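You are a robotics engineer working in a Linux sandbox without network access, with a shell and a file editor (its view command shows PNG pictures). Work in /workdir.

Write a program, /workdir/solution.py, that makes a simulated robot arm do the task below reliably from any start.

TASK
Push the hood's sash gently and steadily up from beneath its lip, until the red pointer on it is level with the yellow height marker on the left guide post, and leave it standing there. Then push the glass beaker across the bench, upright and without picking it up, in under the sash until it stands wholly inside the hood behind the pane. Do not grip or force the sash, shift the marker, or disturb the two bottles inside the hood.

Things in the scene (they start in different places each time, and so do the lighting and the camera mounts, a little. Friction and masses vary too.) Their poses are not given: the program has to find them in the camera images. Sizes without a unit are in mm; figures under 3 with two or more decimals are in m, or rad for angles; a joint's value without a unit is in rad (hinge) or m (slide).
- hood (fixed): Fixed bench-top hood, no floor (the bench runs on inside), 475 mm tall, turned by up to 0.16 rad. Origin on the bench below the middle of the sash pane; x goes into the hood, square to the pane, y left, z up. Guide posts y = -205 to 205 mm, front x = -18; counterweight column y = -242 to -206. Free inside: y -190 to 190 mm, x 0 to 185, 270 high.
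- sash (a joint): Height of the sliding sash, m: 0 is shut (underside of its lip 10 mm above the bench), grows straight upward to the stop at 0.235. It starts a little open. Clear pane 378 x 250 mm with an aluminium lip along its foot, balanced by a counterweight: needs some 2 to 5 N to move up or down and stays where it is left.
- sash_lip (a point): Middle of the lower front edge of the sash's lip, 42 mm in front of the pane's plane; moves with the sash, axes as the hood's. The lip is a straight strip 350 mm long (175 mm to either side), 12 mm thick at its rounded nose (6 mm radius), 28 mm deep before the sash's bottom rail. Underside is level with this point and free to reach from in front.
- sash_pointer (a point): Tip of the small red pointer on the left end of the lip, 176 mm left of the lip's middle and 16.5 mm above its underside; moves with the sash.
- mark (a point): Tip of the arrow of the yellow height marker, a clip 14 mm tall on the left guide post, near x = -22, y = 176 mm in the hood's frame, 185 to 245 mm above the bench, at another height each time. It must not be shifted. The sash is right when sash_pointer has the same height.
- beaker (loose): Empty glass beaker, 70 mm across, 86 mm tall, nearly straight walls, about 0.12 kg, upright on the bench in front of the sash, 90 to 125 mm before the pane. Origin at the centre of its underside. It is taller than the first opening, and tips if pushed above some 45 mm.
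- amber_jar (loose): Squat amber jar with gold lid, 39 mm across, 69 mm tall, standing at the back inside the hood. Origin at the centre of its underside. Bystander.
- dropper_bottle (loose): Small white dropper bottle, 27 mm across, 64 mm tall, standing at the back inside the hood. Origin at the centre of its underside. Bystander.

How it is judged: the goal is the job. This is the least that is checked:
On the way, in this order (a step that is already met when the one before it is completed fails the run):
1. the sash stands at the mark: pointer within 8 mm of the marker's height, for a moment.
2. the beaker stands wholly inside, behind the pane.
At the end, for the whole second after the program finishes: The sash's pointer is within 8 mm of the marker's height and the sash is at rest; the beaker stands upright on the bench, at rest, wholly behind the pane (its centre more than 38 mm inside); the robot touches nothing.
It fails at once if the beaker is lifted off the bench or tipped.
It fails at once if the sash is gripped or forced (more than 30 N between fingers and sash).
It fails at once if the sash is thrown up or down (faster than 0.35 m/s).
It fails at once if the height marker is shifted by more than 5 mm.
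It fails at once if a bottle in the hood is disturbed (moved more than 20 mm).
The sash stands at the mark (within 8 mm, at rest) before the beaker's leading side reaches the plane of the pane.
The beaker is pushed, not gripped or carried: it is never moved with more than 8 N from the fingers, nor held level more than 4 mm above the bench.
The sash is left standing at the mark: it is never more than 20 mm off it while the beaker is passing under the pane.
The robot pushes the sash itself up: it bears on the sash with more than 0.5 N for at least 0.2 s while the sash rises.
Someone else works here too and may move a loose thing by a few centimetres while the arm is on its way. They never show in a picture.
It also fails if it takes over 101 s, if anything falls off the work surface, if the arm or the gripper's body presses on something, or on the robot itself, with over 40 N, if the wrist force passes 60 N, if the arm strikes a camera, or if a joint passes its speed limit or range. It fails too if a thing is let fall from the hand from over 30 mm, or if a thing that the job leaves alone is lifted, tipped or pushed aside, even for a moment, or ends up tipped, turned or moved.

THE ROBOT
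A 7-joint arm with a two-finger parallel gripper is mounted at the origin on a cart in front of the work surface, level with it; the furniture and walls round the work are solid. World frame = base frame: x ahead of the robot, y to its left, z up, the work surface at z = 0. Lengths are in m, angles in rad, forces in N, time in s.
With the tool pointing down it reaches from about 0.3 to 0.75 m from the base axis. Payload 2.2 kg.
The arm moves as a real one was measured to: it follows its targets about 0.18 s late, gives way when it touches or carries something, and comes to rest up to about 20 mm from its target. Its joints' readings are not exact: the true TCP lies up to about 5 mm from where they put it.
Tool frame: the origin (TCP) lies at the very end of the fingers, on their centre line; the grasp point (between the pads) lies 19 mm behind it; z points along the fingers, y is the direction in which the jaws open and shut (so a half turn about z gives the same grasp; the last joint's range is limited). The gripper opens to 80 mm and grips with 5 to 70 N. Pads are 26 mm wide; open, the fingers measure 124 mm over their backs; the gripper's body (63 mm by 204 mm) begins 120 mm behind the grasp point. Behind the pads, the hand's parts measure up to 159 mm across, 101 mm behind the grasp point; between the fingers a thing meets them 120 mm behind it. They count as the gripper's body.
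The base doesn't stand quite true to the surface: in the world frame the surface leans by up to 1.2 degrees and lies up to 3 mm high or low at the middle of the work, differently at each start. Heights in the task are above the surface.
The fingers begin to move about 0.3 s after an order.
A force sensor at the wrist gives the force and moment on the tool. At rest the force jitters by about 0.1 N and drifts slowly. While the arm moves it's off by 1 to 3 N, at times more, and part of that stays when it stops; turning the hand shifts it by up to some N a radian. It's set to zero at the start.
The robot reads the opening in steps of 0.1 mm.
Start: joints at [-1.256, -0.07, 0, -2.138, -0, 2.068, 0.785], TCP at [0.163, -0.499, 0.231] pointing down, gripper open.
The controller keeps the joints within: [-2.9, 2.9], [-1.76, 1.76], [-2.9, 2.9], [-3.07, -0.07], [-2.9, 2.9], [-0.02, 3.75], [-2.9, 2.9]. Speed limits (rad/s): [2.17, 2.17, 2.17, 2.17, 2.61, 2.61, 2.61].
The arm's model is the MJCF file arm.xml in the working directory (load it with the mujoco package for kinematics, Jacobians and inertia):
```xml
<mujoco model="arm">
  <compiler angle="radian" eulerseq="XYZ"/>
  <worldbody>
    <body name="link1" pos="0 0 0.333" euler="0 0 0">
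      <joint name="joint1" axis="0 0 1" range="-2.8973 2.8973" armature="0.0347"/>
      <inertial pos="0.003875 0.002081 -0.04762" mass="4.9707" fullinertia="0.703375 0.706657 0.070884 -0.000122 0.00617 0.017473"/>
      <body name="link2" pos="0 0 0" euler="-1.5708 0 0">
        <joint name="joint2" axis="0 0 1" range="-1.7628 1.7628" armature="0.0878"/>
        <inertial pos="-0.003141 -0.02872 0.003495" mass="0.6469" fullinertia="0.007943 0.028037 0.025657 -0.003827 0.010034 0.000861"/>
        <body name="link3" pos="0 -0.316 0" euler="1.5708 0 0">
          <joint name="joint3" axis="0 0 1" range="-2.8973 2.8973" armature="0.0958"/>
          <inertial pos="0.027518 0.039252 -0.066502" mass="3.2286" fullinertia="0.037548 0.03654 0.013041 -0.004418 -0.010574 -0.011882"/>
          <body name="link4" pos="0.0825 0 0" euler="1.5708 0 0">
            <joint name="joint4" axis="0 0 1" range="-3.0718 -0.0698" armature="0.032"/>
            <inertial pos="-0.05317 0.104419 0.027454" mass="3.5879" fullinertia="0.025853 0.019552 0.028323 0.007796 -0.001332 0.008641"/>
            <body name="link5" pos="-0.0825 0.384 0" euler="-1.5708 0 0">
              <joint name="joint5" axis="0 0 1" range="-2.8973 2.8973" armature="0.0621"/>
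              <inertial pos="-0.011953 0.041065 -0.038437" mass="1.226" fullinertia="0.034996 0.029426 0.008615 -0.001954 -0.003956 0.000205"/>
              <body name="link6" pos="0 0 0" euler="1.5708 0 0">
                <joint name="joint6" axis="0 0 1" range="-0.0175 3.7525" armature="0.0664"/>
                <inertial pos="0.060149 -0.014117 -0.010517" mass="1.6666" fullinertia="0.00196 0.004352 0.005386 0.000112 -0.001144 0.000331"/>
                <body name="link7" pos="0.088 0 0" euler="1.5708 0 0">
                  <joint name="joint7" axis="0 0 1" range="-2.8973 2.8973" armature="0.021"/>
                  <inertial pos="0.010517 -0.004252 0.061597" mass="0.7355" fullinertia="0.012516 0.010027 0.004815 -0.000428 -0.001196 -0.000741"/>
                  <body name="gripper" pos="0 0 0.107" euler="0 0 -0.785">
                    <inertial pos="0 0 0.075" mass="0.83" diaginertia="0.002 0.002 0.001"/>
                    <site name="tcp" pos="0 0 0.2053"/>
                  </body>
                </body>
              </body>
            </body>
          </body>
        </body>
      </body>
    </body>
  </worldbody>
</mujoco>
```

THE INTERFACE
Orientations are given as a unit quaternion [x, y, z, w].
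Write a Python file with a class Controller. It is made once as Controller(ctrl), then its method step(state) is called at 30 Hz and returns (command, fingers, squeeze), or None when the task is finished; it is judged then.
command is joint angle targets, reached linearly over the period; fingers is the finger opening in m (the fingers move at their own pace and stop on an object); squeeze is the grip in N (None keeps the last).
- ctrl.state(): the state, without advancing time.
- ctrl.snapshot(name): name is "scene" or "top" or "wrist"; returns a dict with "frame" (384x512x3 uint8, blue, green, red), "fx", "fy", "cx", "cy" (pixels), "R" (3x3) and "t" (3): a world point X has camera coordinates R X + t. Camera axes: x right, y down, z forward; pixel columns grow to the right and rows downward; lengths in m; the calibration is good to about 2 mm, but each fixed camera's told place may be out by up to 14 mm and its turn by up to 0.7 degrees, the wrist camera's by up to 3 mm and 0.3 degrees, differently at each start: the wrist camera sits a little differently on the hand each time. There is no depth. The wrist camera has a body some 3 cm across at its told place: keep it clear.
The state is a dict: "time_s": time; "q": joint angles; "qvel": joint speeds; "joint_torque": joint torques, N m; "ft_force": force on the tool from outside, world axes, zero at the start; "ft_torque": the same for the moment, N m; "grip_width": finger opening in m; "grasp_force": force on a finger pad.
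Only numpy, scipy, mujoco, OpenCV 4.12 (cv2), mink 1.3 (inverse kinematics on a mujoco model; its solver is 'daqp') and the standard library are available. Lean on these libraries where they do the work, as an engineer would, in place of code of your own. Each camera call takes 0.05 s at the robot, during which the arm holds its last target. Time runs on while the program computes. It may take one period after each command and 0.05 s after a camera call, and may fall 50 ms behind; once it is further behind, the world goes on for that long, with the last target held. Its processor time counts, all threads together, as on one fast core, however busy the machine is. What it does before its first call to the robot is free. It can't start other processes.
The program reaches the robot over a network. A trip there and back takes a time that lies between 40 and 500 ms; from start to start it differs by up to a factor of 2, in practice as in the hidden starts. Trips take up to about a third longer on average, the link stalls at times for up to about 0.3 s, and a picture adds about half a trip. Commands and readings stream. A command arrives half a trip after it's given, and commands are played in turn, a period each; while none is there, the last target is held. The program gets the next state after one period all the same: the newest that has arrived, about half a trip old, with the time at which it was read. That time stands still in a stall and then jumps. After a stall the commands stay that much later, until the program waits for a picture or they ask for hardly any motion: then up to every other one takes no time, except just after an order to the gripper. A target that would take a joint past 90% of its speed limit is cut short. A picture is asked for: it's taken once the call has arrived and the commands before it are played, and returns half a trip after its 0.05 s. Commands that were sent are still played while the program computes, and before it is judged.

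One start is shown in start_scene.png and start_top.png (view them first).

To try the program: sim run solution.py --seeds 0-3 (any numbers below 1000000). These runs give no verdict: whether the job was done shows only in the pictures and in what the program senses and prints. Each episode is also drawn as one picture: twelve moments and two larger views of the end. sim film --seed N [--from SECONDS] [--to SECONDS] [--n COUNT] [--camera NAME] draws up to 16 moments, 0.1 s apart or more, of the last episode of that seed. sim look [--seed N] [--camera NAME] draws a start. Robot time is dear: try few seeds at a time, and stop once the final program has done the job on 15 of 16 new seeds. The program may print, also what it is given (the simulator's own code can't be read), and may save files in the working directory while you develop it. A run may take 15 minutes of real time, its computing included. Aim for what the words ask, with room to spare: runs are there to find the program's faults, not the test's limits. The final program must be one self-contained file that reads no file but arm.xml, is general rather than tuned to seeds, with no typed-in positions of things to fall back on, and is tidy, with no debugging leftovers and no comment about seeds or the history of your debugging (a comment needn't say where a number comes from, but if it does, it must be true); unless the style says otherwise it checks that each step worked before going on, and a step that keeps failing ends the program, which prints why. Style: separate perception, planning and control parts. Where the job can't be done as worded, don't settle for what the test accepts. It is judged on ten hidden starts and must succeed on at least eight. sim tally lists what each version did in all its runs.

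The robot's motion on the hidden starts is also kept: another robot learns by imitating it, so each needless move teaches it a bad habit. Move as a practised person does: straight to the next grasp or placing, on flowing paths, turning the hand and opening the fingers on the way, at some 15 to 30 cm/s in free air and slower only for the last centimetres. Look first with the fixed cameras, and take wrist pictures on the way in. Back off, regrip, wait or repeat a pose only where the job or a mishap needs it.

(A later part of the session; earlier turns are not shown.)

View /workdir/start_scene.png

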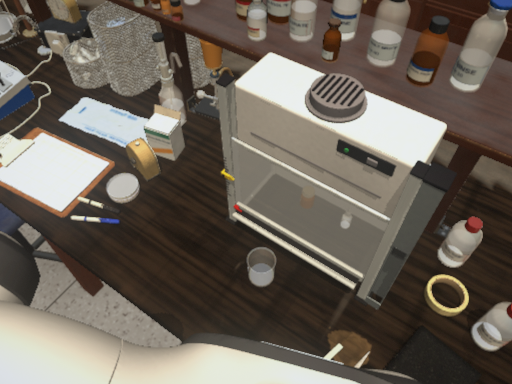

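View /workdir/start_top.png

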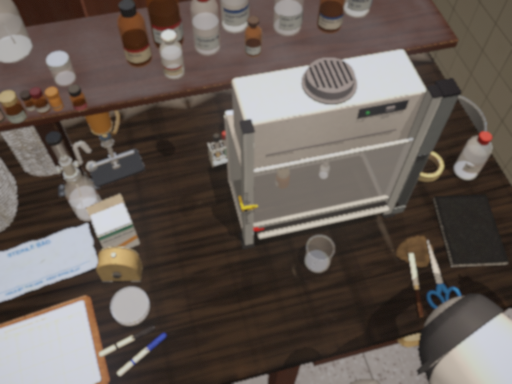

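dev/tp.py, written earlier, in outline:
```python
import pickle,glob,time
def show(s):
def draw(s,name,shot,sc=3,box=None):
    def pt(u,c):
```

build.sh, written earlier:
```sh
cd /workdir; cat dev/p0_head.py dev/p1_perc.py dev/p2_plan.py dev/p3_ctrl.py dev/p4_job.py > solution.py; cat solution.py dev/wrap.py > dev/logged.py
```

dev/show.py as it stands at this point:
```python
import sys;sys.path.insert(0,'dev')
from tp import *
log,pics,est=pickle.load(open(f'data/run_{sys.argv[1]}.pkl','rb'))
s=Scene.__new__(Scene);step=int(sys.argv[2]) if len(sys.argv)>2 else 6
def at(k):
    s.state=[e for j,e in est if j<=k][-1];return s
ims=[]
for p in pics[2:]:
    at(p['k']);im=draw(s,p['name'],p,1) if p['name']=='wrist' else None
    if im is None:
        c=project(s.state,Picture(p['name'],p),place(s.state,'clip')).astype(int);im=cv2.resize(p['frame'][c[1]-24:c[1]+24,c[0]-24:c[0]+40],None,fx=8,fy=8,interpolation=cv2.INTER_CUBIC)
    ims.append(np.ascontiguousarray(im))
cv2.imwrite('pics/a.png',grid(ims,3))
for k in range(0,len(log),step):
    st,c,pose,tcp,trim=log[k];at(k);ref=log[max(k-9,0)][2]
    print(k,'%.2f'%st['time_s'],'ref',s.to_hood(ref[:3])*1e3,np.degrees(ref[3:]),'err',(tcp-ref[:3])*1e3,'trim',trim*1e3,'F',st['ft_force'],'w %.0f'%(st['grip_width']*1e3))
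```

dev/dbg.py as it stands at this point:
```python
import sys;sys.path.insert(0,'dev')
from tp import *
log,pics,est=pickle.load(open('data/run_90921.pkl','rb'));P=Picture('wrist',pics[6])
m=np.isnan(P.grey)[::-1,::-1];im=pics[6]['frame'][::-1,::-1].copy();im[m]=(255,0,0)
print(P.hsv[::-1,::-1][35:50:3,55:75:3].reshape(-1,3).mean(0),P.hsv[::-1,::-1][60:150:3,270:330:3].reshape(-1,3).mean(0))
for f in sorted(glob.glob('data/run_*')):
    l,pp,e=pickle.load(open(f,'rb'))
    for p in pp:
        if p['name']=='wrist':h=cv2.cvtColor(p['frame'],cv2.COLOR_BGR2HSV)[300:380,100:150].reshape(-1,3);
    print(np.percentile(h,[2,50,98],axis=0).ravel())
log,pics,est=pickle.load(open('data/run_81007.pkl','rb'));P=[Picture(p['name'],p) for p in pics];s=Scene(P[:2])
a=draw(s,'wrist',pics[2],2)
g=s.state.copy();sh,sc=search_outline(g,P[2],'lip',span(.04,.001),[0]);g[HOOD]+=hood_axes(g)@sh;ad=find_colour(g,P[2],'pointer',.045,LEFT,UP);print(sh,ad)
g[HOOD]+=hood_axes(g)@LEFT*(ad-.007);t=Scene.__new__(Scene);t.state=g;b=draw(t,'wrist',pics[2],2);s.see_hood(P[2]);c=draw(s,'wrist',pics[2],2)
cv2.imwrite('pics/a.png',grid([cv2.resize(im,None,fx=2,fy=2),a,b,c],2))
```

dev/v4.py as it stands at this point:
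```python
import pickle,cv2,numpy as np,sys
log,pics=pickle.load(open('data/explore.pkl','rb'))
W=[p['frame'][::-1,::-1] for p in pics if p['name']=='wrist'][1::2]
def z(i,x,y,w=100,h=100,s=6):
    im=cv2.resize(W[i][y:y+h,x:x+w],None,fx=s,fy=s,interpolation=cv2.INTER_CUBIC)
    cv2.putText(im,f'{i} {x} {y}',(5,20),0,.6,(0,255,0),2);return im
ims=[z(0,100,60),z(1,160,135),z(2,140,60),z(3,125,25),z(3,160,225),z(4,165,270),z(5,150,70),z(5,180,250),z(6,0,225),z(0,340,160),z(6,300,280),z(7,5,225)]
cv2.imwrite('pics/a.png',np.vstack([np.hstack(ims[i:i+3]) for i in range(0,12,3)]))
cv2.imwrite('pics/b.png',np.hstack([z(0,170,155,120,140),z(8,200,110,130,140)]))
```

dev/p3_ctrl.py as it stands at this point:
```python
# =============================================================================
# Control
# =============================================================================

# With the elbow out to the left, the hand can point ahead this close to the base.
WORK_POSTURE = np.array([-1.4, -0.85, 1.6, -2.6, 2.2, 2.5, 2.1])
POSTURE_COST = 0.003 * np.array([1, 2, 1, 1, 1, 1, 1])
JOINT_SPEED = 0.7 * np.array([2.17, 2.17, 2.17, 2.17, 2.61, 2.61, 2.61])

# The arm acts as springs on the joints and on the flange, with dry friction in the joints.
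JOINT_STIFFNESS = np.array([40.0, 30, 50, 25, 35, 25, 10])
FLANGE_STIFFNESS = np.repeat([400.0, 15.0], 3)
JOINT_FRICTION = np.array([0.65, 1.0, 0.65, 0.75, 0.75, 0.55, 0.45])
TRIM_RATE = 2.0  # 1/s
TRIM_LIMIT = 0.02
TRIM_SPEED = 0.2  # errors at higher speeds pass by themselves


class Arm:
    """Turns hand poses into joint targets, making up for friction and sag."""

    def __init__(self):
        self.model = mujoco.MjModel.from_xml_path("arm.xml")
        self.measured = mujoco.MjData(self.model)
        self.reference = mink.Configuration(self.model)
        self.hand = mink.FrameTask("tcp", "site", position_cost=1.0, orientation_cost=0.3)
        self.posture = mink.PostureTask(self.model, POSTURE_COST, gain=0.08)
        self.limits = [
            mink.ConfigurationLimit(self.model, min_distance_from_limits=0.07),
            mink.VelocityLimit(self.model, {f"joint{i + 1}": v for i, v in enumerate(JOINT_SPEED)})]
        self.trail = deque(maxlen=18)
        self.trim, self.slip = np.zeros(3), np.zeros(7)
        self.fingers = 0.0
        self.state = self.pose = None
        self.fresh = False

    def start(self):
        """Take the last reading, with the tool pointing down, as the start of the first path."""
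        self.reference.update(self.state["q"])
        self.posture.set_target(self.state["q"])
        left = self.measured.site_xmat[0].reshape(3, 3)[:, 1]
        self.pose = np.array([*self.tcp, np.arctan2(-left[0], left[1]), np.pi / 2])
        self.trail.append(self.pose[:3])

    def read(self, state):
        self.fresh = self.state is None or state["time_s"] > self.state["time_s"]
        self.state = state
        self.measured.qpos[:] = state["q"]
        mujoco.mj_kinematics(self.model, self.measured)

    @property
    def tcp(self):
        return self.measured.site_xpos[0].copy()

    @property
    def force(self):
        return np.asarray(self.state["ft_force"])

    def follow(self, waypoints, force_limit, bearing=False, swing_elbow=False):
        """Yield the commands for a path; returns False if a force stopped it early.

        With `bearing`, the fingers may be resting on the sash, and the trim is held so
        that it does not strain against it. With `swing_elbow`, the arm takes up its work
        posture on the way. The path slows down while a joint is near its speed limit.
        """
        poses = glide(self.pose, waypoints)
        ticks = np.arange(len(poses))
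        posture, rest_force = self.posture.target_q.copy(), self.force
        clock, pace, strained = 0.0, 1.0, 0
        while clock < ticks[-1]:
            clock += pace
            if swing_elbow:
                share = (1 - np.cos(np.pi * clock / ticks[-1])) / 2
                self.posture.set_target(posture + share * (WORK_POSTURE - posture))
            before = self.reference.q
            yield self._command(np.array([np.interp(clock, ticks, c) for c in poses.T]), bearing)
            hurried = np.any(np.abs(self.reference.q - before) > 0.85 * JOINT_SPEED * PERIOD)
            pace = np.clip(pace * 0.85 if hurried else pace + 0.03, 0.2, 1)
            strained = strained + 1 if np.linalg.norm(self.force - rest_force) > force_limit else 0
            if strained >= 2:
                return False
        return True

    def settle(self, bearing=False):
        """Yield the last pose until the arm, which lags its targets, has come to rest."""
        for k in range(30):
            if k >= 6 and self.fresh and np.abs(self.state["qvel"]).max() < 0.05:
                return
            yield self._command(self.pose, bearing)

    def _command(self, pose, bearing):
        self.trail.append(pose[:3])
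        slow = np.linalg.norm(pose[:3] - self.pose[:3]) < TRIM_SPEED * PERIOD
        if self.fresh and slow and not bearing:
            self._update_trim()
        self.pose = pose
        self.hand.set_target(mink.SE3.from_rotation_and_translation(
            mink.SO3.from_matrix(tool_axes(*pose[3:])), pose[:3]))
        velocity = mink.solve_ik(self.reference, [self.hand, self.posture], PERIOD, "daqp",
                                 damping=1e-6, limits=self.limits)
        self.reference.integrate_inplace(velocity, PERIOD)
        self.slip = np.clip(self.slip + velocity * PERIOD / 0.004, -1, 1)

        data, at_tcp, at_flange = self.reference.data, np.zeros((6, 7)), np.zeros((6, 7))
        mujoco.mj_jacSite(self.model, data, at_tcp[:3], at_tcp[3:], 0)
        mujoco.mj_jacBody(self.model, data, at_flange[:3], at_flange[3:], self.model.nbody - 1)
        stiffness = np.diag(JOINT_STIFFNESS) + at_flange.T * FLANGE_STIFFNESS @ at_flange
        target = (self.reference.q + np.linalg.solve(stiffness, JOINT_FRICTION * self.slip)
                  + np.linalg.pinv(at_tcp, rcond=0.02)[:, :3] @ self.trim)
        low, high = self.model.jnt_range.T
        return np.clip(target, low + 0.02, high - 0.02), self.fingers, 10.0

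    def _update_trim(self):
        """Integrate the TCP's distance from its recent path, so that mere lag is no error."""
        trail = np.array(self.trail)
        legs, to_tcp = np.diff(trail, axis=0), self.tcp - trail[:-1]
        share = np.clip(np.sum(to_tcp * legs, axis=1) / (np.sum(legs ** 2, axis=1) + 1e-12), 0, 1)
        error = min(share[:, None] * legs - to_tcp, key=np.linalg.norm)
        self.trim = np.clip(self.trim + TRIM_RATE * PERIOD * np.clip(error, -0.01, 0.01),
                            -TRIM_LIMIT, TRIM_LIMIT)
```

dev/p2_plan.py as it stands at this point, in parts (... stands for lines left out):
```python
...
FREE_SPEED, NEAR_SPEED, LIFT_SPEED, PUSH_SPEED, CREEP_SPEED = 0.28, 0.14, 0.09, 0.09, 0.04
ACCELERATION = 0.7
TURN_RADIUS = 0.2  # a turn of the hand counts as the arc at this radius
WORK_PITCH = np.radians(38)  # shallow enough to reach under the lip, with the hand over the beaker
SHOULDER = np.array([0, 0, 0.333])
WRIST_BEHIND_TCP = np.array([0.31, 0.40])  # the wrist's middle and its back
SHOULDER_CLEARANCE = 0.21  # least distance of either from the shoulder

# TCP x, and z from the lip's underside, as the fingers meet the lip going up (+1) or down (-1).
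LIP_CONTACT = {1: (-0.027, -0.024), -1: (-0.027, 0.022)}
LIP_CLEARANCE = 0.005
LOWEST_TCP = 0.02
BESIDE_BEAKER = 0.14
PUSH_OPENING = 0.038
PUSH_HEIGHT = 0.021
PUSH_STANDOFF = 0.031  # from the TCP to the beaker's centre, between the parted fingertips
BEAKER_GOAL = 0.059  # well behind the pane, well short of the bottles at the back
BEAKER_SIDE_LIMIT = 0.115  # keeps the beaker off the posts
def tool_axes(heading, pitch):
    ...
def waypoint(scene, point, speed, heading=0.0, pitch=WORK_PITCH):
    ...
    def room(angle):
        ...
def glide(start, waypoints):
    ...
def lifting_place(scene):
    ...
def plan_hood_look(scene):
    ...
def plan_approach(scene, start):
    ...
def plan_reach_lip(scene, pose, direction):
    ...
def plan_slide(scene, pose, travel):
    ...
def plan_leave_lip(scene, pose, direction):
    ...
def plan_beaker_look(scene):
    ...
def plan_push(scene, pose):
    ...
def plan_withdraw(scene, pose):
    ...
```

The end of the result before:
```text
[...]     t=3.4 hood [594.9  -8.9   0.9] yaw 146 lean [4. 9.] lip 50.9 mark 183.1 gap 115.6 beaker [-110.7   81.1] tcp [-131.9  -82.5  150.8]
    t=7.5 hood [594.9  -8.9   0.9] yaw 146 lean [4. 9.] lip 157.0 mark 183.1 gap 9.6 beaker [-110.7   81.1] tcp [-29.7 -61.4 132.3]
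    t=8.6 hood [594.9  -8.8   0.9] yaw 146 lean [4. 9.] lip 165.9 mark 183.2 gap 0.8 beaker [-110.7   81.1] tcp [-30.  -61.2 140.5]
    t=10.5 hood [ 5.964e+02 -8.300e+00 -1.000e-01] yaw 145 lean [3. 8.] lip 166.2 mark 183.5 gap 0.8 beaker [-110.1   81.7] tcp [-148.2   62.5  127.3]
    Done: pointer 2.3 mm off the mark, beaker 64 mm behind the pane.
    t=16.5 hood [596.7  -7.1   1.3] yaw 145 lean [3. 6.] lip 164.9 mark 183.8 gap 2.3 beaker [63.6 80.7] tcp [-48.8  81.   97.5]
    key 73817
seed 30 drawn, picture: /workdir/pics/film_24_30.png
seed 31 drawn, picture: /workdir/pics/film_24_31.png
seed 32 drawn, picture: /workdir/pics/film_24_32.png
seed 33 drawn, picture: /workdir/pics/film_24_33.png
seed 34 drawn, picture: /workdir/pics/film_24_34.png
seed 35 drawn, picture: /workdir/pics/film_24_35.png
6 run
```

```bash
cd /workdir; cat > dev/ends.py <<'E'
import sys,cv2,numpy as np
ims=[]
for f in sys.argv[1:]:
    a=cv2.imread(f);h=a.shape[0];big=a[675:];s=cv2.resize(a[:225,:300],(600,450))
    im=np.hstack([s,big[::-1,599::-1],big[:,600:]]);cv2.putText(im,f[5:],(10,440),0,.8,(0,255,0),2);ims.append(im)
cv2.imwrite('pics/a.png',np.vstack(ims))
E
python dev/ends.py pics/film_24_3[0-3].png; sim film --seed 33 --from 3 --to 16 --n 16 --camera wrist; python dev/show.py 01048 6 | cut -c1-130; python dev/ends.py pics/film_24_3[0-3].png
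```

View /workdir/pics/a.png

```text
picture: /workdir/pics/part_0_33.png
0 0.00 ref [-386.9 -541.2  224.4] [108.  90.] err [-0.4 -0.2  0.1] trim [0. 0. 0.] F [0. 0. 0.] w 81
6 0.85 ref [-386.9 -541.2  224.4] [108.  90.] err [-0.4 -0.2  0.1] trim [ 0.  0. -0.] F [0.  0.  0.1] w 81
12 1.05 ref [-384.2 -539.5  223.9] [107.4  89.7] err [-3.6 -0.1 -1.6] trim [ 0.  -0.   0.1] F [-0.9 -0.  -0.6] w 81
18 1.25 ref [-364.9 -526.8  220.7] [103.5  87.9] err [-15.   -4.1  -2.1] trim [ 0.  -0.   0.1] F [-1.1 -0.2 -0.2] w 73
24 1.44 ref [-330.6 -501.5  214.6] [96.  84.4] err [-23.   -8.   -1.1] trim [ 0.  -0.   0.1] F [ 0.  -0.7 -0.3] w 54
30 1.65 ref [-295.9 -471.4  208. ] [87.9 80.6] err [-18.2  -7.9  -1.2] trim [ 0.  -0.   0.1] F [-0.1  0.4  0.1] w 33
36 1.85 ref [-264.1 -438.5  201.3] [79.7 76.8] err [-16.   -9.8  -2.3] trim [ 0.  -0.   0.1] F [-0.2 -0.4 -0.5] w 13
42 2.05 ref [-235.3 -403.1  194.5] [71.5 73. ] err [-13.6 -13.5  -1.7] trim [ 0.  -0.   0.1] F [ 0.5  0.2 -0.1] w 1
48 2.25 ref [-209.7 -365.2  187.8] [63.3 69.2] err [-10.3 -16.5  -0.7] trim [ 0.  -0.   0.1] F [-0.2 -0.2 -0.5] w 1
54 2.45 ref [-187.5 -325.1  181. ] [55.1 65.4] err [ -6.  -18.6  -0.5] trim [ 0.  -0.   0.1] F [ 0.7 -1.  -0. ] w 1
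60 2.65 ref [-168.5 -283.1  174.4] [47.1 61.6] err [ -1.5 -19.1   1.5] trim [ 0.  -0.   0.1] F [ 0.1 -0.   1.2] w 1
66 2.85 ref [-152.8 -239.3  167.8] [39.1 57.9] err [  3.3 -17.8   4.3] trim [ 0.  -0.   0.1] F [-0.1 -0.5  0. ] w 1
72 3.05 ref [-140.2 -194.2  161.3] [31.3 54.3] err [  7.1 -14.5   6. ] trim [-1.3  0.4 -0.5] F [ 0.4 -1.2  0.5] w 1
78 3.25 ref [-130.8 -148.9  155.1] [23.9 50.9] err [  7.5 -10.6   3.6] trim [-5.3  1.5 -2. ] F [ 0.4 -0.7 -0.3] w 1
84 3.78 ref [-129.5 -124.9  153. ] [19.1 48.6] err [-7.1 16.6 -8.6] trim [-7.2  1.6 -1.5] F [-0.8 -0.1 -0. ] w 1
90 3.98 ref [-128.4 -116.6  152. ] [17.8 48. ] err [-10.8   4.7  -6.7] trim [-3.2 -0.8  1.3] F [ 0.1 -0.  -0.3] w 1
96 4.18 ref [-125.4 -118.2  150.1] [16.5 47. ] err [-11.7   5.3  -4.3] trim [ 0.7 -2.4  3.9] F [ 0.  -0.1 -0.1] w 1
102 4.38 ref [-111.7 -125.5  136.7] [10.8 42.5] err [-10.7   6.8   8. ] trim [ 2.4 -2.9  5.9] F [-0.8 -0.5  1.7] w 1
108 4.58 ref [ -97.6 -131.5  107.5] [ 6.2 38.7] err [-7.3  4.9 18.9] trim [ 2.3 -3.3  6. ] F [-1.1 -0.2  1.3] w 1
114 4.78 ref [ -88.9 -132.6   69.4] [ 5.3 38. ] err [-7.   2.1 22.8] trim [ 3.1 -3.8  6.3] F [-0.8  0.3  0. ] w 1
120 4.98 ref [ -74.9 -132.6   41.9] [ 5.3 38. ] err [-10.1   0.8  17.9] trim [ 3.4 -4.1  6.4] F [-0.7  0.1 -0.2] w 1
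126 5.18 ref [ -53.9 -132.6   36.3] [ 5.3 38. ] err [-12.9  -1.1   6.7] trim [ 2.6 -3.5  5.4] F [-0.3  0.2 -1.3] w 1
132 5.38 ref [ -37.5 -132.6   36.3] [ 5.3 38. ] err [-8.6 -0.8  4.8] trim [ 2.6 -2.7  3.5] F [-0.5 -0.  -0.3] w 1
138 5.58 ref [ -27.9 -132.6   36.3] [ 5.3 38. ] err [-4.8  1.1  3.6] trim [ 2.6 -2.7  3.2] F [ 0.1 -0.  -0. ] w 1
144 5.78 ref [ -27.  -132.6   37.3] [ 5.3 38. ] err [-1.3  1.3  0. ] trim [ 2.6 -2.7  3.2] F [-0.2  0.1 -0.3] w 1
150 5.98 ref [ -27.  -132.6   45.2] [ 5.3 38. ] err [-0.3 -0.3 -5.3] trim [ 2.6 -2.7  3.2] F [-0.3  0.  -0.2] w 1
156 6.18 ref [ -27.  -132.6   57.5] [ 5.3 38. ] err [-0.5 -0.5 -9.7] trim [ 2.6 -2.7  3.2] F [-1.  -0.3 -3.3] w 1
162 6.38 ref [ -27.  -132.6   72.9] [ 5.3 38. ] err [ -3.8  -0.3 -15.7] trim [ 2.6 -2.7  3.2] F [-2.  -0.6 -3.3] w 1
168 6.58 ref [ -27.  -132.6   89.4] [ 5.3 38. ] err [ -4.4  -0.4 -17.7] trim [ 2.6 -2.7  3.2] F [-1.5  0.4 -3. ] w 1
174 6.78 ref [ -27.  -132.6  106.7] [ 5.3 38. ] err [ -4.5  -0.5 -17.1] trim [ 2.6 -2.7  3.2] F [-1.9 -0.8 -3.1] w 1
180 6.98 ref [ -27.  -132.6  124.3] [ 5.3 38. ] err [ -4.4  -0.5 -21.6] trim [ 2.6 -2.7  3.2] F [-1.4 -0.5 -3.1] w 1
186 7.18 ref [ -27.  -132.6  142.2] [ 5.3 38. ] err [ -5.5  -0.6 -29.7] trim [ 2.6 -2.7  3.2] F [-1.5 -0.2 -3.4] w 1
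192 7.38 ref [ -27.  -132.6  158.6] [ 5.3 38. ] err [ -5.5  -0.6 -28.9] trim [ 2.6 -2.7  3.2] F [-2.3 -0.3 -3.6] w 1
198 7.58 ref [ -27.  -132.6  161.9] [ 5.3 38. ] err [ -5.2  -0.8 -14.8] trim [ 2.6 -2.7  3.2] F [-1.7 -0.2 -2.3] w 1
204 7.78 ref [ -27.  -132.6  161.9] [ 5.3 38. ] err [-4.9 -0.8 -7.4] trim [ 2.6 -2.7  3.2] F [-2.2 -0.1 -2.1] w 1
210 8.45 ref [ -27.  -132.6  161.9] [ 5.3 38. ] err [-5.  -0.7 -7.2] trim [ 2.6 -2.7  3.2] F [-1.4 -0.2 -2.3] w 1
216 8.65 ref [ -27.  -132.6  164.8] [ 5.3 38. ] err [-5.2 -0.7 -9.8] trim [ 2.6 -2.7  3.2] F [-0.9 -0.6 -3.4] w 1
222 8.85 ref [ -27.  -132.6  172.8] [ 5.3 38. ] err [ -5.7  -0.7 -13.1] trim [ 2.6 -2.7  3.2] F [-1.2 -0.4 -3.2] w 1
228 9.05 ref [ -27.  -132.6  179.6] [ 5.3 38. ] err [ -5.7  -0.7 -12.1] trim [ 2.6 -2.7  3.2] F [-1.1 -0.6 -3. ] w 1
234 9.58 ref [ -27.  -132.7  180.3] [ 5.3 38. ] err [-5.4 -0.7 -8.1] trim [ 2.6 -2.7  3.2] F [-1.7 -0.2 -2.5] w 1
240 9.78 ref [ -27.  -132.7  180.3] [ 5.3 38. ] err [-5.4 -0.7 -8.1] trim [ 2.6 -2.7  3.2] F [-1.8  0.  -2.5] w 1
246 9.98 ref [ -31.9 -132.7  175.3] [ 5.3 38. ] err [-0.8 -1.3 -3.5] trim [ 2.6 -2.7  3.2] F [-0.3  0.3 -1.4] w 1
252 10.18 ref [ -55.3 -132.7  159.8] [ 5.3 38. ] err [15.8 -2.   7. ] trim [ 2.6 -2.7  3.2] F [ 0.8  0.5 -0.2] w 11
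258 10.38 ref [ -88.7 -113.6  149.8] [ 3.9 39.3] err [ 19.4 -18.6   3.4] trim [ 2.6 -2.7  3.2] F [-0.5 -1.9 -1. ] w 31
264 10.58 ref [-112.2  -74.   142.9] [ 1.1 42. ] err [ 12.6 -25.1  -1.9] trim [ 2.6 -2.7  3.2] F [-1.3 -1.9  0.3] w 38
270 10.78 ref [-134.   -28.7  136.1] [-2.1 45.1] err [ 10.7 -19.4  -1. ] trim [ 2.6 -2.7  3.2] F [ 0.1  0.1 -0.3] w 38
276 11.31 ref [-146.9   -1.2  131.3] [-4.2 47. ] err [-4.5  9.3 -0.7] trim [ 2.5 -2.9  3.1] F [ 0.   0.  -0.4] w 38
282 11.52 ref [-149.9    5.7  130.4] [-4.7 47.5] err [-3.8  2.4 -2.5] trim [ 2.9 -3.5  2.7] F [-0.1  0.2 -0.3] w 38
288 11.72 ref [-153.9    6.4  125.4] [-4.7 48.3] err [-0.3  1.6  1.5] trim [ 3.2 -4.2  2.3] F [-0.   0.1  0.1] w 38
294 11.92 ref [-165.4    8.2   99.9] [-4.8 51.3] err [ 6.1 -1.1 15.5] trim [ 3.3 -4.7  2.1] F [ 0.1 -0.3  1.1] w 38
300 12.12 ref [-167.6    8.5   67.1] [-4.8 53.3] err [-1.  -2.4 15.7] trim [ 3.4 -4.2  2.2] F [-0.9 -0.2  0.3] w 38
306 12.32 ref [-165.4    8.5   40.1] [-4.8 54.1] err [-3.  -2.9 12.1] trim [ 4.2 -3.1  2.2] F [-0.5 -1.   0.3] w 38
312 12.52 ref [-156.9    8.5   23.9] [-4.8 53.1] err [-5.7 -2.   6.3] trim [ 4.5 -1.9  2.2] F [-0.   0.2 -0.3] w 38
318 12.72 ref [-145.5    8.5   21. ] [-4.8 51.1] err [-5.9 -0.8 -0.2] trim [ 4.7 -1.2  2.4] F [-0.7  0.1 -0.1] w 38
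324 12.92 ref [-136.1    8.5   21. ] [-4.8 49.3] err [-4.2  0.5 -1.1] trim [ 4.7 -1.   2.8] F [-0.   0.2  0.2] w 38
330 13.12 ref [-127.5    8.5   21. ] [-4.8 47.6] err [-3.9  1.9 -0.8] trim [ 4.7 -1.5  3.2] F [-0.7 -0.1 -0.2] w 38
336 13.32 ref [-117.3    8.5   21. ] [-4.8 45.5] err [-5.4  2.5 -0.5] trim [ 4.6 -2.2  3.5] F [-0.7 -0.6  0. ] w 38
342 13.52 ref [-103.5    8.5   21. ] [-4.8 43.1] err [-7.9  2.7 -0.2] trim [ 4.6 -3.   3.7] F [-0.7  0.1 -1. ] w 38
348 13.72 ref [-87.6   8.5  21. ] [-4.8 40.8] err [-10.1   4.9   0.9] trim [ 4.5 -4.3  3.6] F [-0.7  0.1 -0.5] w 38
354 13.92 ref [-70.7   8.5  21. ] [-4.8 39.1] err [-11.5   5.1  -0.7] trim [ 4.3 -6.   3.7] F [-0.8  0.  -0.6] w 38
360 14.12 ref [-53.    8.5  21. ] [-4.8 38.2] err [-11.4   2.2  -1.7] trim [ 4.2 -7.1  4.3] F [-0.5  0.7 -0.4] w 38
366 14.32 ref [-35.    8.5  21. ] [-4.8 38. ] err [-12.6  -0.2  -1.5] trim [ 4.3 -6.9  4.9] F [-0.3  0.  -0.4] w 38
372 14.52 ref [-17.    8.5  21. ] [-4.8 38. ] err [-10.7  -4.9  -1.9] trim [ 4.4 -5.4  5.6] F [-0.7 -0.2  0.1] w 38
378 14.72 ref [ 1.   8.5 21. ] [-4.8 38. ] err [-8.9 -7.6 -0.9] trim [ 4.6 -2.4  6.2] F [-0.1  0.4 -0.7] w 38
384 14.92 ref [18.9  8.5 21. ] [-4.8 38. ] err [-8.7 -6.2  0.3] trim [4.9 0.7 6.4] F [-0.  -0.7  0.2] w 38
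390 15.12 ref [27.8  8.5 21. ] [-4.8 38. ] err [-2.2 -3.3  1.6] trim [5.1 2.7 6. ] F [-0.3 -0.5 -0.1] w 38
396 15.32 ref [28.   8.5 21. ] [-4.8 38. ] err [ 2.9 -0.5  2.6] trim [4.4 3.4 5.1] F [-0.4 -0.4  0.1] w 38
402 15.52 ref [28.   8.5 21. ] [-4.8 38. ] err [2.4 2.9 1.9] trim [3.3 2.7 4.1] F [-0.3 -0.4 -0.2] w 38
408 15.72 ref [28.   8.5 21. ] [-4.8 38. ] err [1.8 4.1 0.8] trim [2.5 1.2 3.7] F [-0.2 -0.4 -0.2] w 38
414 15.92 ref [21.3  8.5 23. ] [-4.8 38.1] err [ 7.3  3.5 -1.7] trim [ 2.  -0.5  3.5] F [ 0.1 -0.  -0.5] w 38
420 16.12 ref [-1.9  8.5 36.3] [-4.8 38.7] err [18.2 -0.7 -8.9] trim [ 1.8 -1.3  3.1] F [-0.3 -0.1 -1.1] w 38
426 16.31 ref [-26.9   8.5  59.2] [-4.8 40.1] err [ 20.9  -1.4 -13.5] trim [ 1.3 -1.3  2.6] F [-0.2 -0.6 -0.5] w 38
432 16.52 ref [-53.3   8.5  90.3] [-4.8 42.1] err [ 20.9  -1.2 -13.4] trim [-0.7 -1.4  0.8] F [-0.4 -0.4 -1.3] w 38
```

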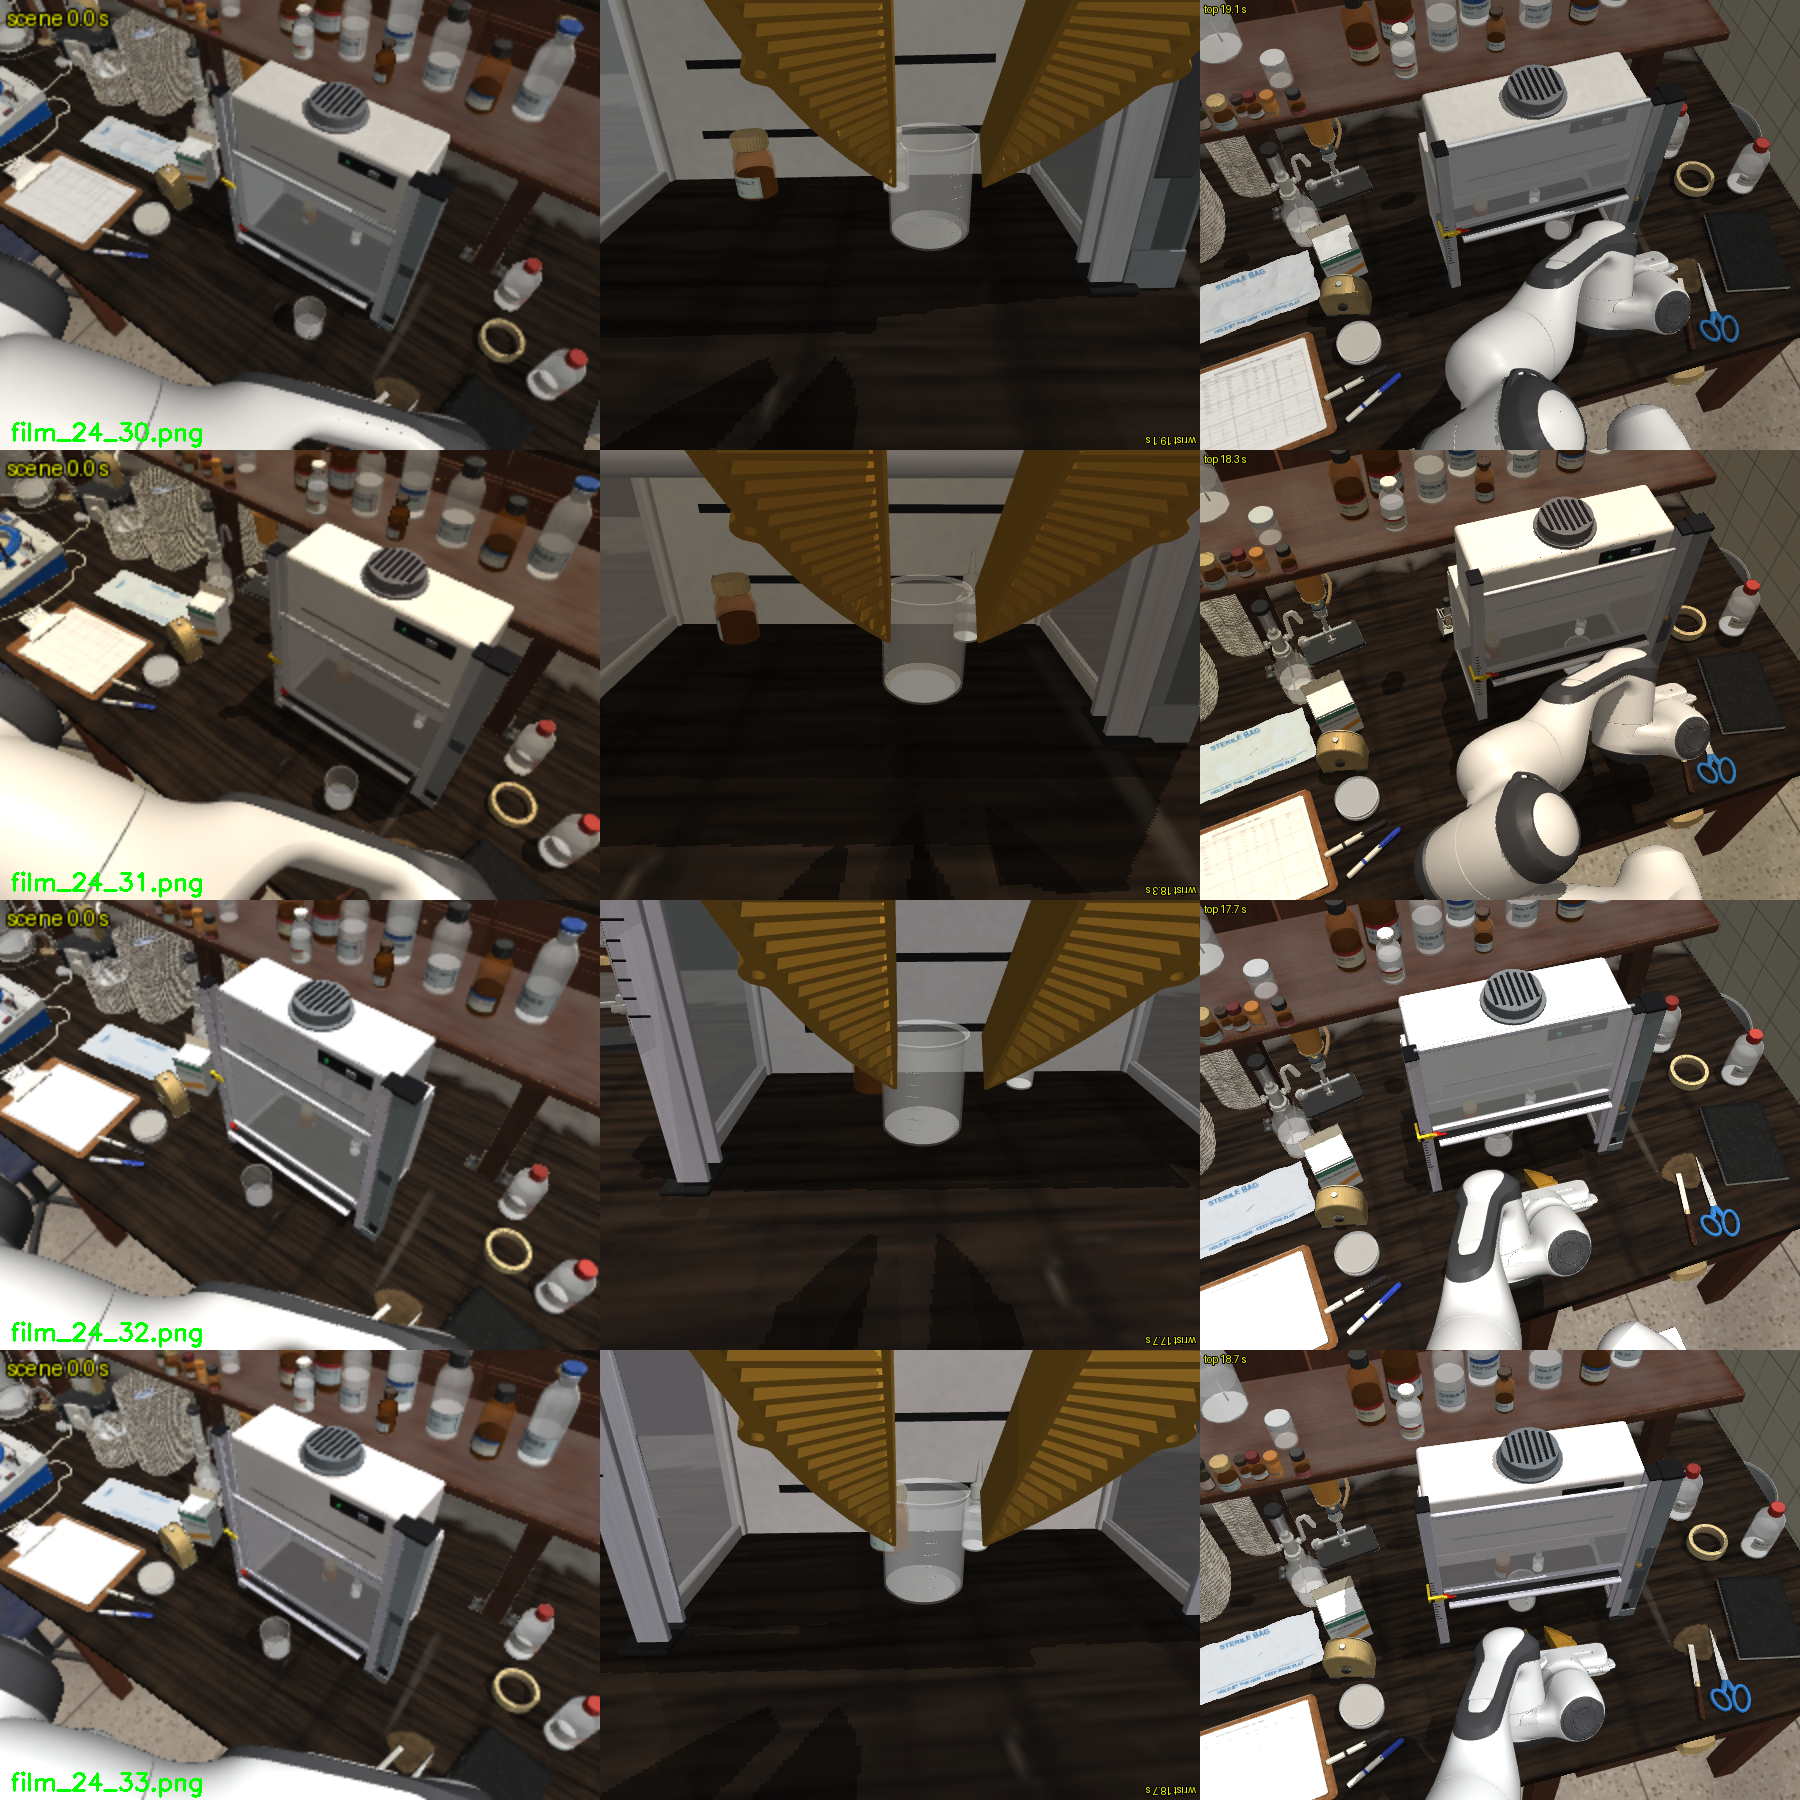

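View /workdir/pics/part_0_33.png

```bash
cd /workdir; sim film --seed 30 --from 12.6 --to 16.2 --n 16 --camera scene
```

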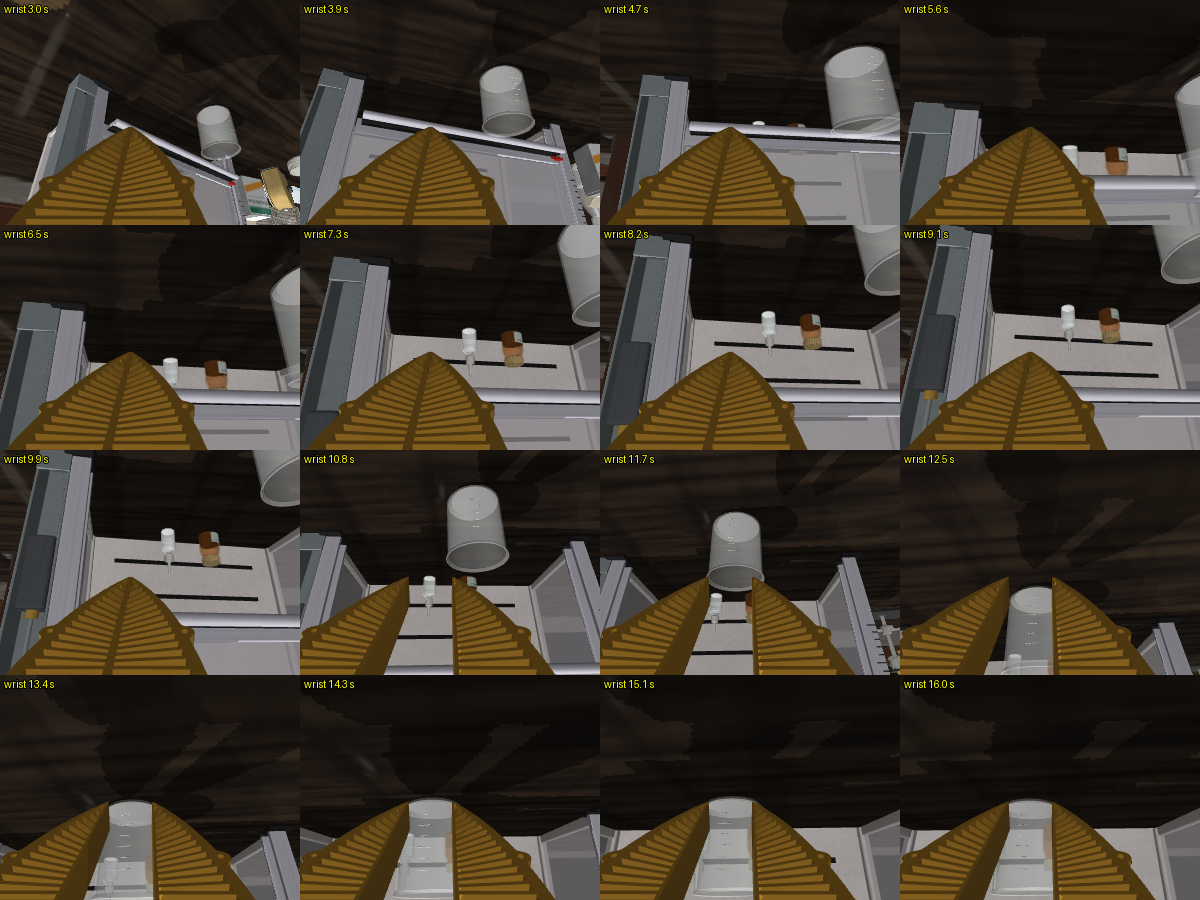

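```text
picture: /workdir/pics/part_1_30.png
```

View /workdir/pics/part_1_30.png

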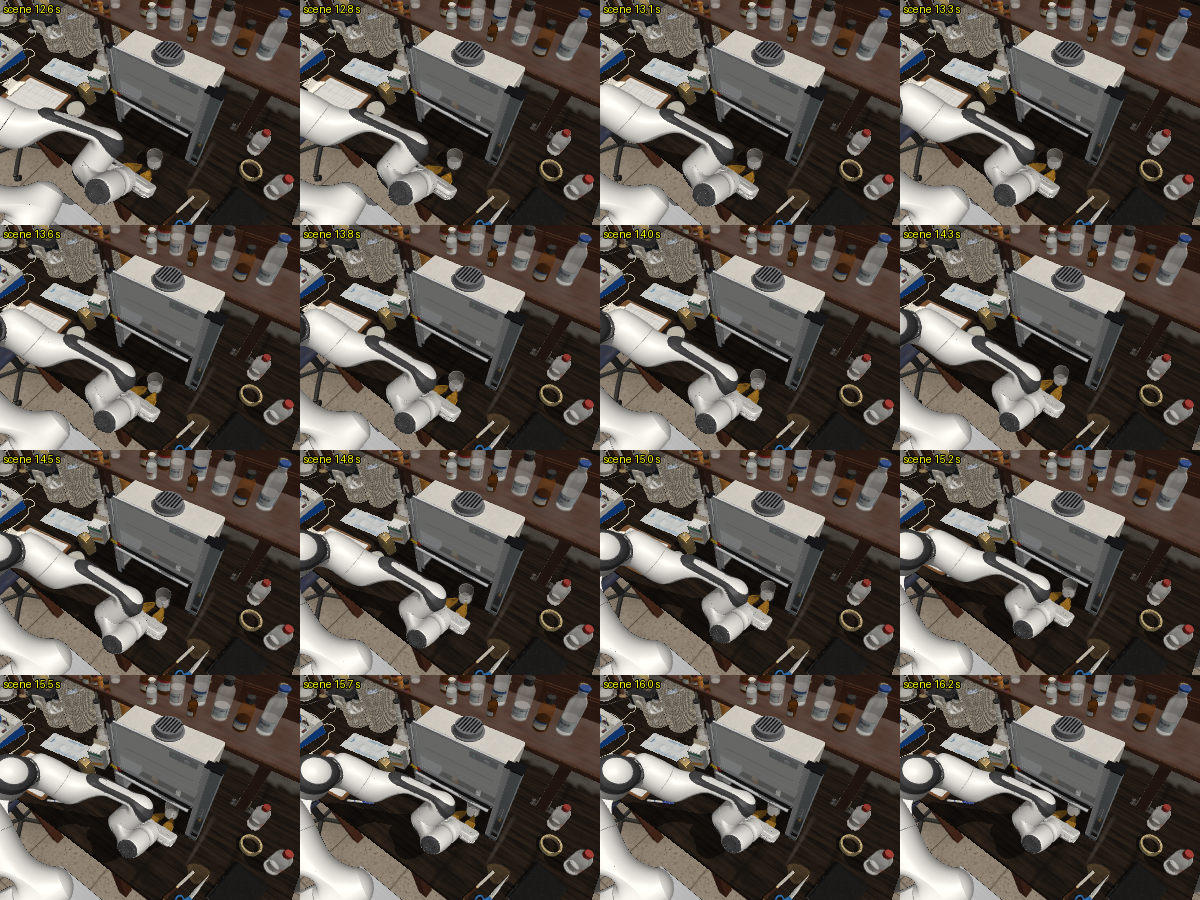

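```bash
cd /workdir; cat > dev/bott.py <<'E'
import sys;sys.path.insert(0,'dev')
from tp import *
ims=[]
for f in sorted(glob.glob('data/old/run_*')+glob.glob('data/run_*'))[-int(sys.argv[1]):]:
    log,pics,est=pickle.load(open(f,'rb'));st=est[-1][1];row=[]
    last=[p for p in pics if p['name']!='wrist'][-1];first=[p for p in pics if p['name']==last['name']][0]
    X,Y=np.meshgrid(np.arange(.26,-.0,-.001),np.arange(.2,-.2,-.001),indexing='ij');P=np.stack([X,Y,0*X],-1)
    for p in(first,last):
        u=project(st,Picture(p['name'],p),P).astype(np.float32);im=cv2.convertScaleAbs(cv2.remap(p['frame'],u[...,0],u[...,1],cv2.INTER_CUBIC),alpha=1.5,beta=-50)
        cv2.line(im,(0,130),(400,130),(0,255,0));row.append(im[:260,:400])
    ims+=row
cv2.imwrite('pics/b.png',grid(ims,4))
E
python dev/bott.py 12
sed -i 's/^TRIM_RATE = 2.0/TRIM_RATE = 1.4/; s/^TRIM_SPEED = 0.2 /TRIM_SPEED = 0.15 /' dev/p3_ctrl.py; sed -i 's/{1: (-0.027, -0.024)/{1: (-0.024, -0.025)/' dev/p2_plan.py; sh dev/build.sh
cat dev/logged.py > dev/fault.py; cat >> dev/fault.py <<'E'

_reach, _push = plan_reach_lip, plan_push
_n = {'r': 0, 'p': 0}
def plan_reach_lip(scene, pose, d):
    global STOP_SHORT
    _n['r'] += 1; print('reach', _n['r'], d)
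    LIP_CONTACT[1] = (-0.058, -0.025) if _n['r'] == 1 else (-0.024, -0.025)
    STOP_SHORT = -0.025 if _n['r'] == 2 else 0.003
    return _reach(scene, pose, d)
def plan_push(scene, pose):
    global BEAKER_GOAL
    _n['p'] += 1; print('push', _n['p']); BEAKER_GOAL = 0.0 if _n['p'] == 1 else 0.059
    keep = scene.state.copy()
    if _n['p'] == 1: scene.state[9] += 0.015
    w = _push(scene, pose); scene.state = keep
    return w
E
sim run dev/fault.py --seeds 33
```

View /workdir/pics/b.png

```text
seed 33: ran (32.22 s, 0.09 s of it while the program computed)
  peaks (forces smoothed over 0.04 s; joint_speed as a share of its limit): {'wrist_N': 4.14, 'joint_speed': 0.56}
  printed:
    t=0.0 hood [592.9   8.3   1.3] yaw -86 lean [-1.  7.] lip 68.0 mark 209.4 gap 124.9 beaker [-98.6   8.9] tcp [-387.3 -541.5  224.4]
    reach 1 1
    t=3.4 hood [595.4  15.1  -1.7] yaw -82 lean [-0. 15.] lip 65.3 mark 205.5 gap 123.6 beaker [-100.     7.5] tcp [-124.6 -130.3  151.9]
    t=7.5 hood [595.4  15.1  -1.7] yaw -82 lean [-0. 15.] lip 65.3 mark 205.5 gap 123.7 beaker [-100.     7.5] tcp [ -56.8 -132.9  160.5]
    reach 2 1
    t=8.9 hood [596.   15.2  -1.7] yaw -82 lean [ 0. 15.] lip 65.2 mark 205.4 gap 123.6 beaker [-100.3    7.5] tcp [-111.  -121.6  138.8]
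    t=13.9 hood [596.   15.2  -1.7] yaw -82 lean [ 0. 15.] lip 201.6 mark 205.3 gap -12.8 beaker [-100.3    7.5] tcp [ -27.6 -134.   181.1]
    reach 3 -1
    t=15.3 hood [595.9  15.7  -1.8] yaw -82 lean [ 0. 15.] lip 201.7 mark 205.4 gap -12.8 beaker [-100.3    7.1] tcp [-108.9 -119.9  150.5]
    t=18.2 hood [595.9  15.7  -1.8] yaw -82 lean [ 0. 15.] lip 198.5 mark 205.4 gap -9.6 beaker [-100.3    7.1] tcp [ -26.8 -133.4  220.5]
    t=19.3 hood [595.9  15.7  -1.8] yaw -82 lean [ 0. 15.] lip 187.3 mark 205.4 gap 1.6 beaker [-100.3    7.1] tcp [ -25.9 -133.4  211.2]
    push 1
    t=21.1 hood [595.1  16.8  -1.2] yaw -82 lean [-1. 16.] lip 187.2 mark 205.3 gap 1.6 beaker [-100.     8.7] tcp [-139.9  -12.3  151.6]
    push 2
    t=25.9 hood [5.958e+02 1.810e+01 2.000e-01] yaw -81 lean [ 0. 15.] lip 187.4 mark 205.5 gap 1.6 beaker [ 3.8 15.3] tcp [-77.6  26.8 102.4]
    Done: pointer 1.6 mm off the mark, beaker 58 mm behind the pane.
    t=30.2 hood [595.9  18.2   0.8] yaw -81 lean [ 0. 14.] lip 187.5 mark 205.5 gap 1.6 beaker [58.2 11.2] tcp [-47.9  18.9 101.9]
    key 01048
seed 33 drawn, picture: /workdir/pics/film_25_33.png
1 run
```

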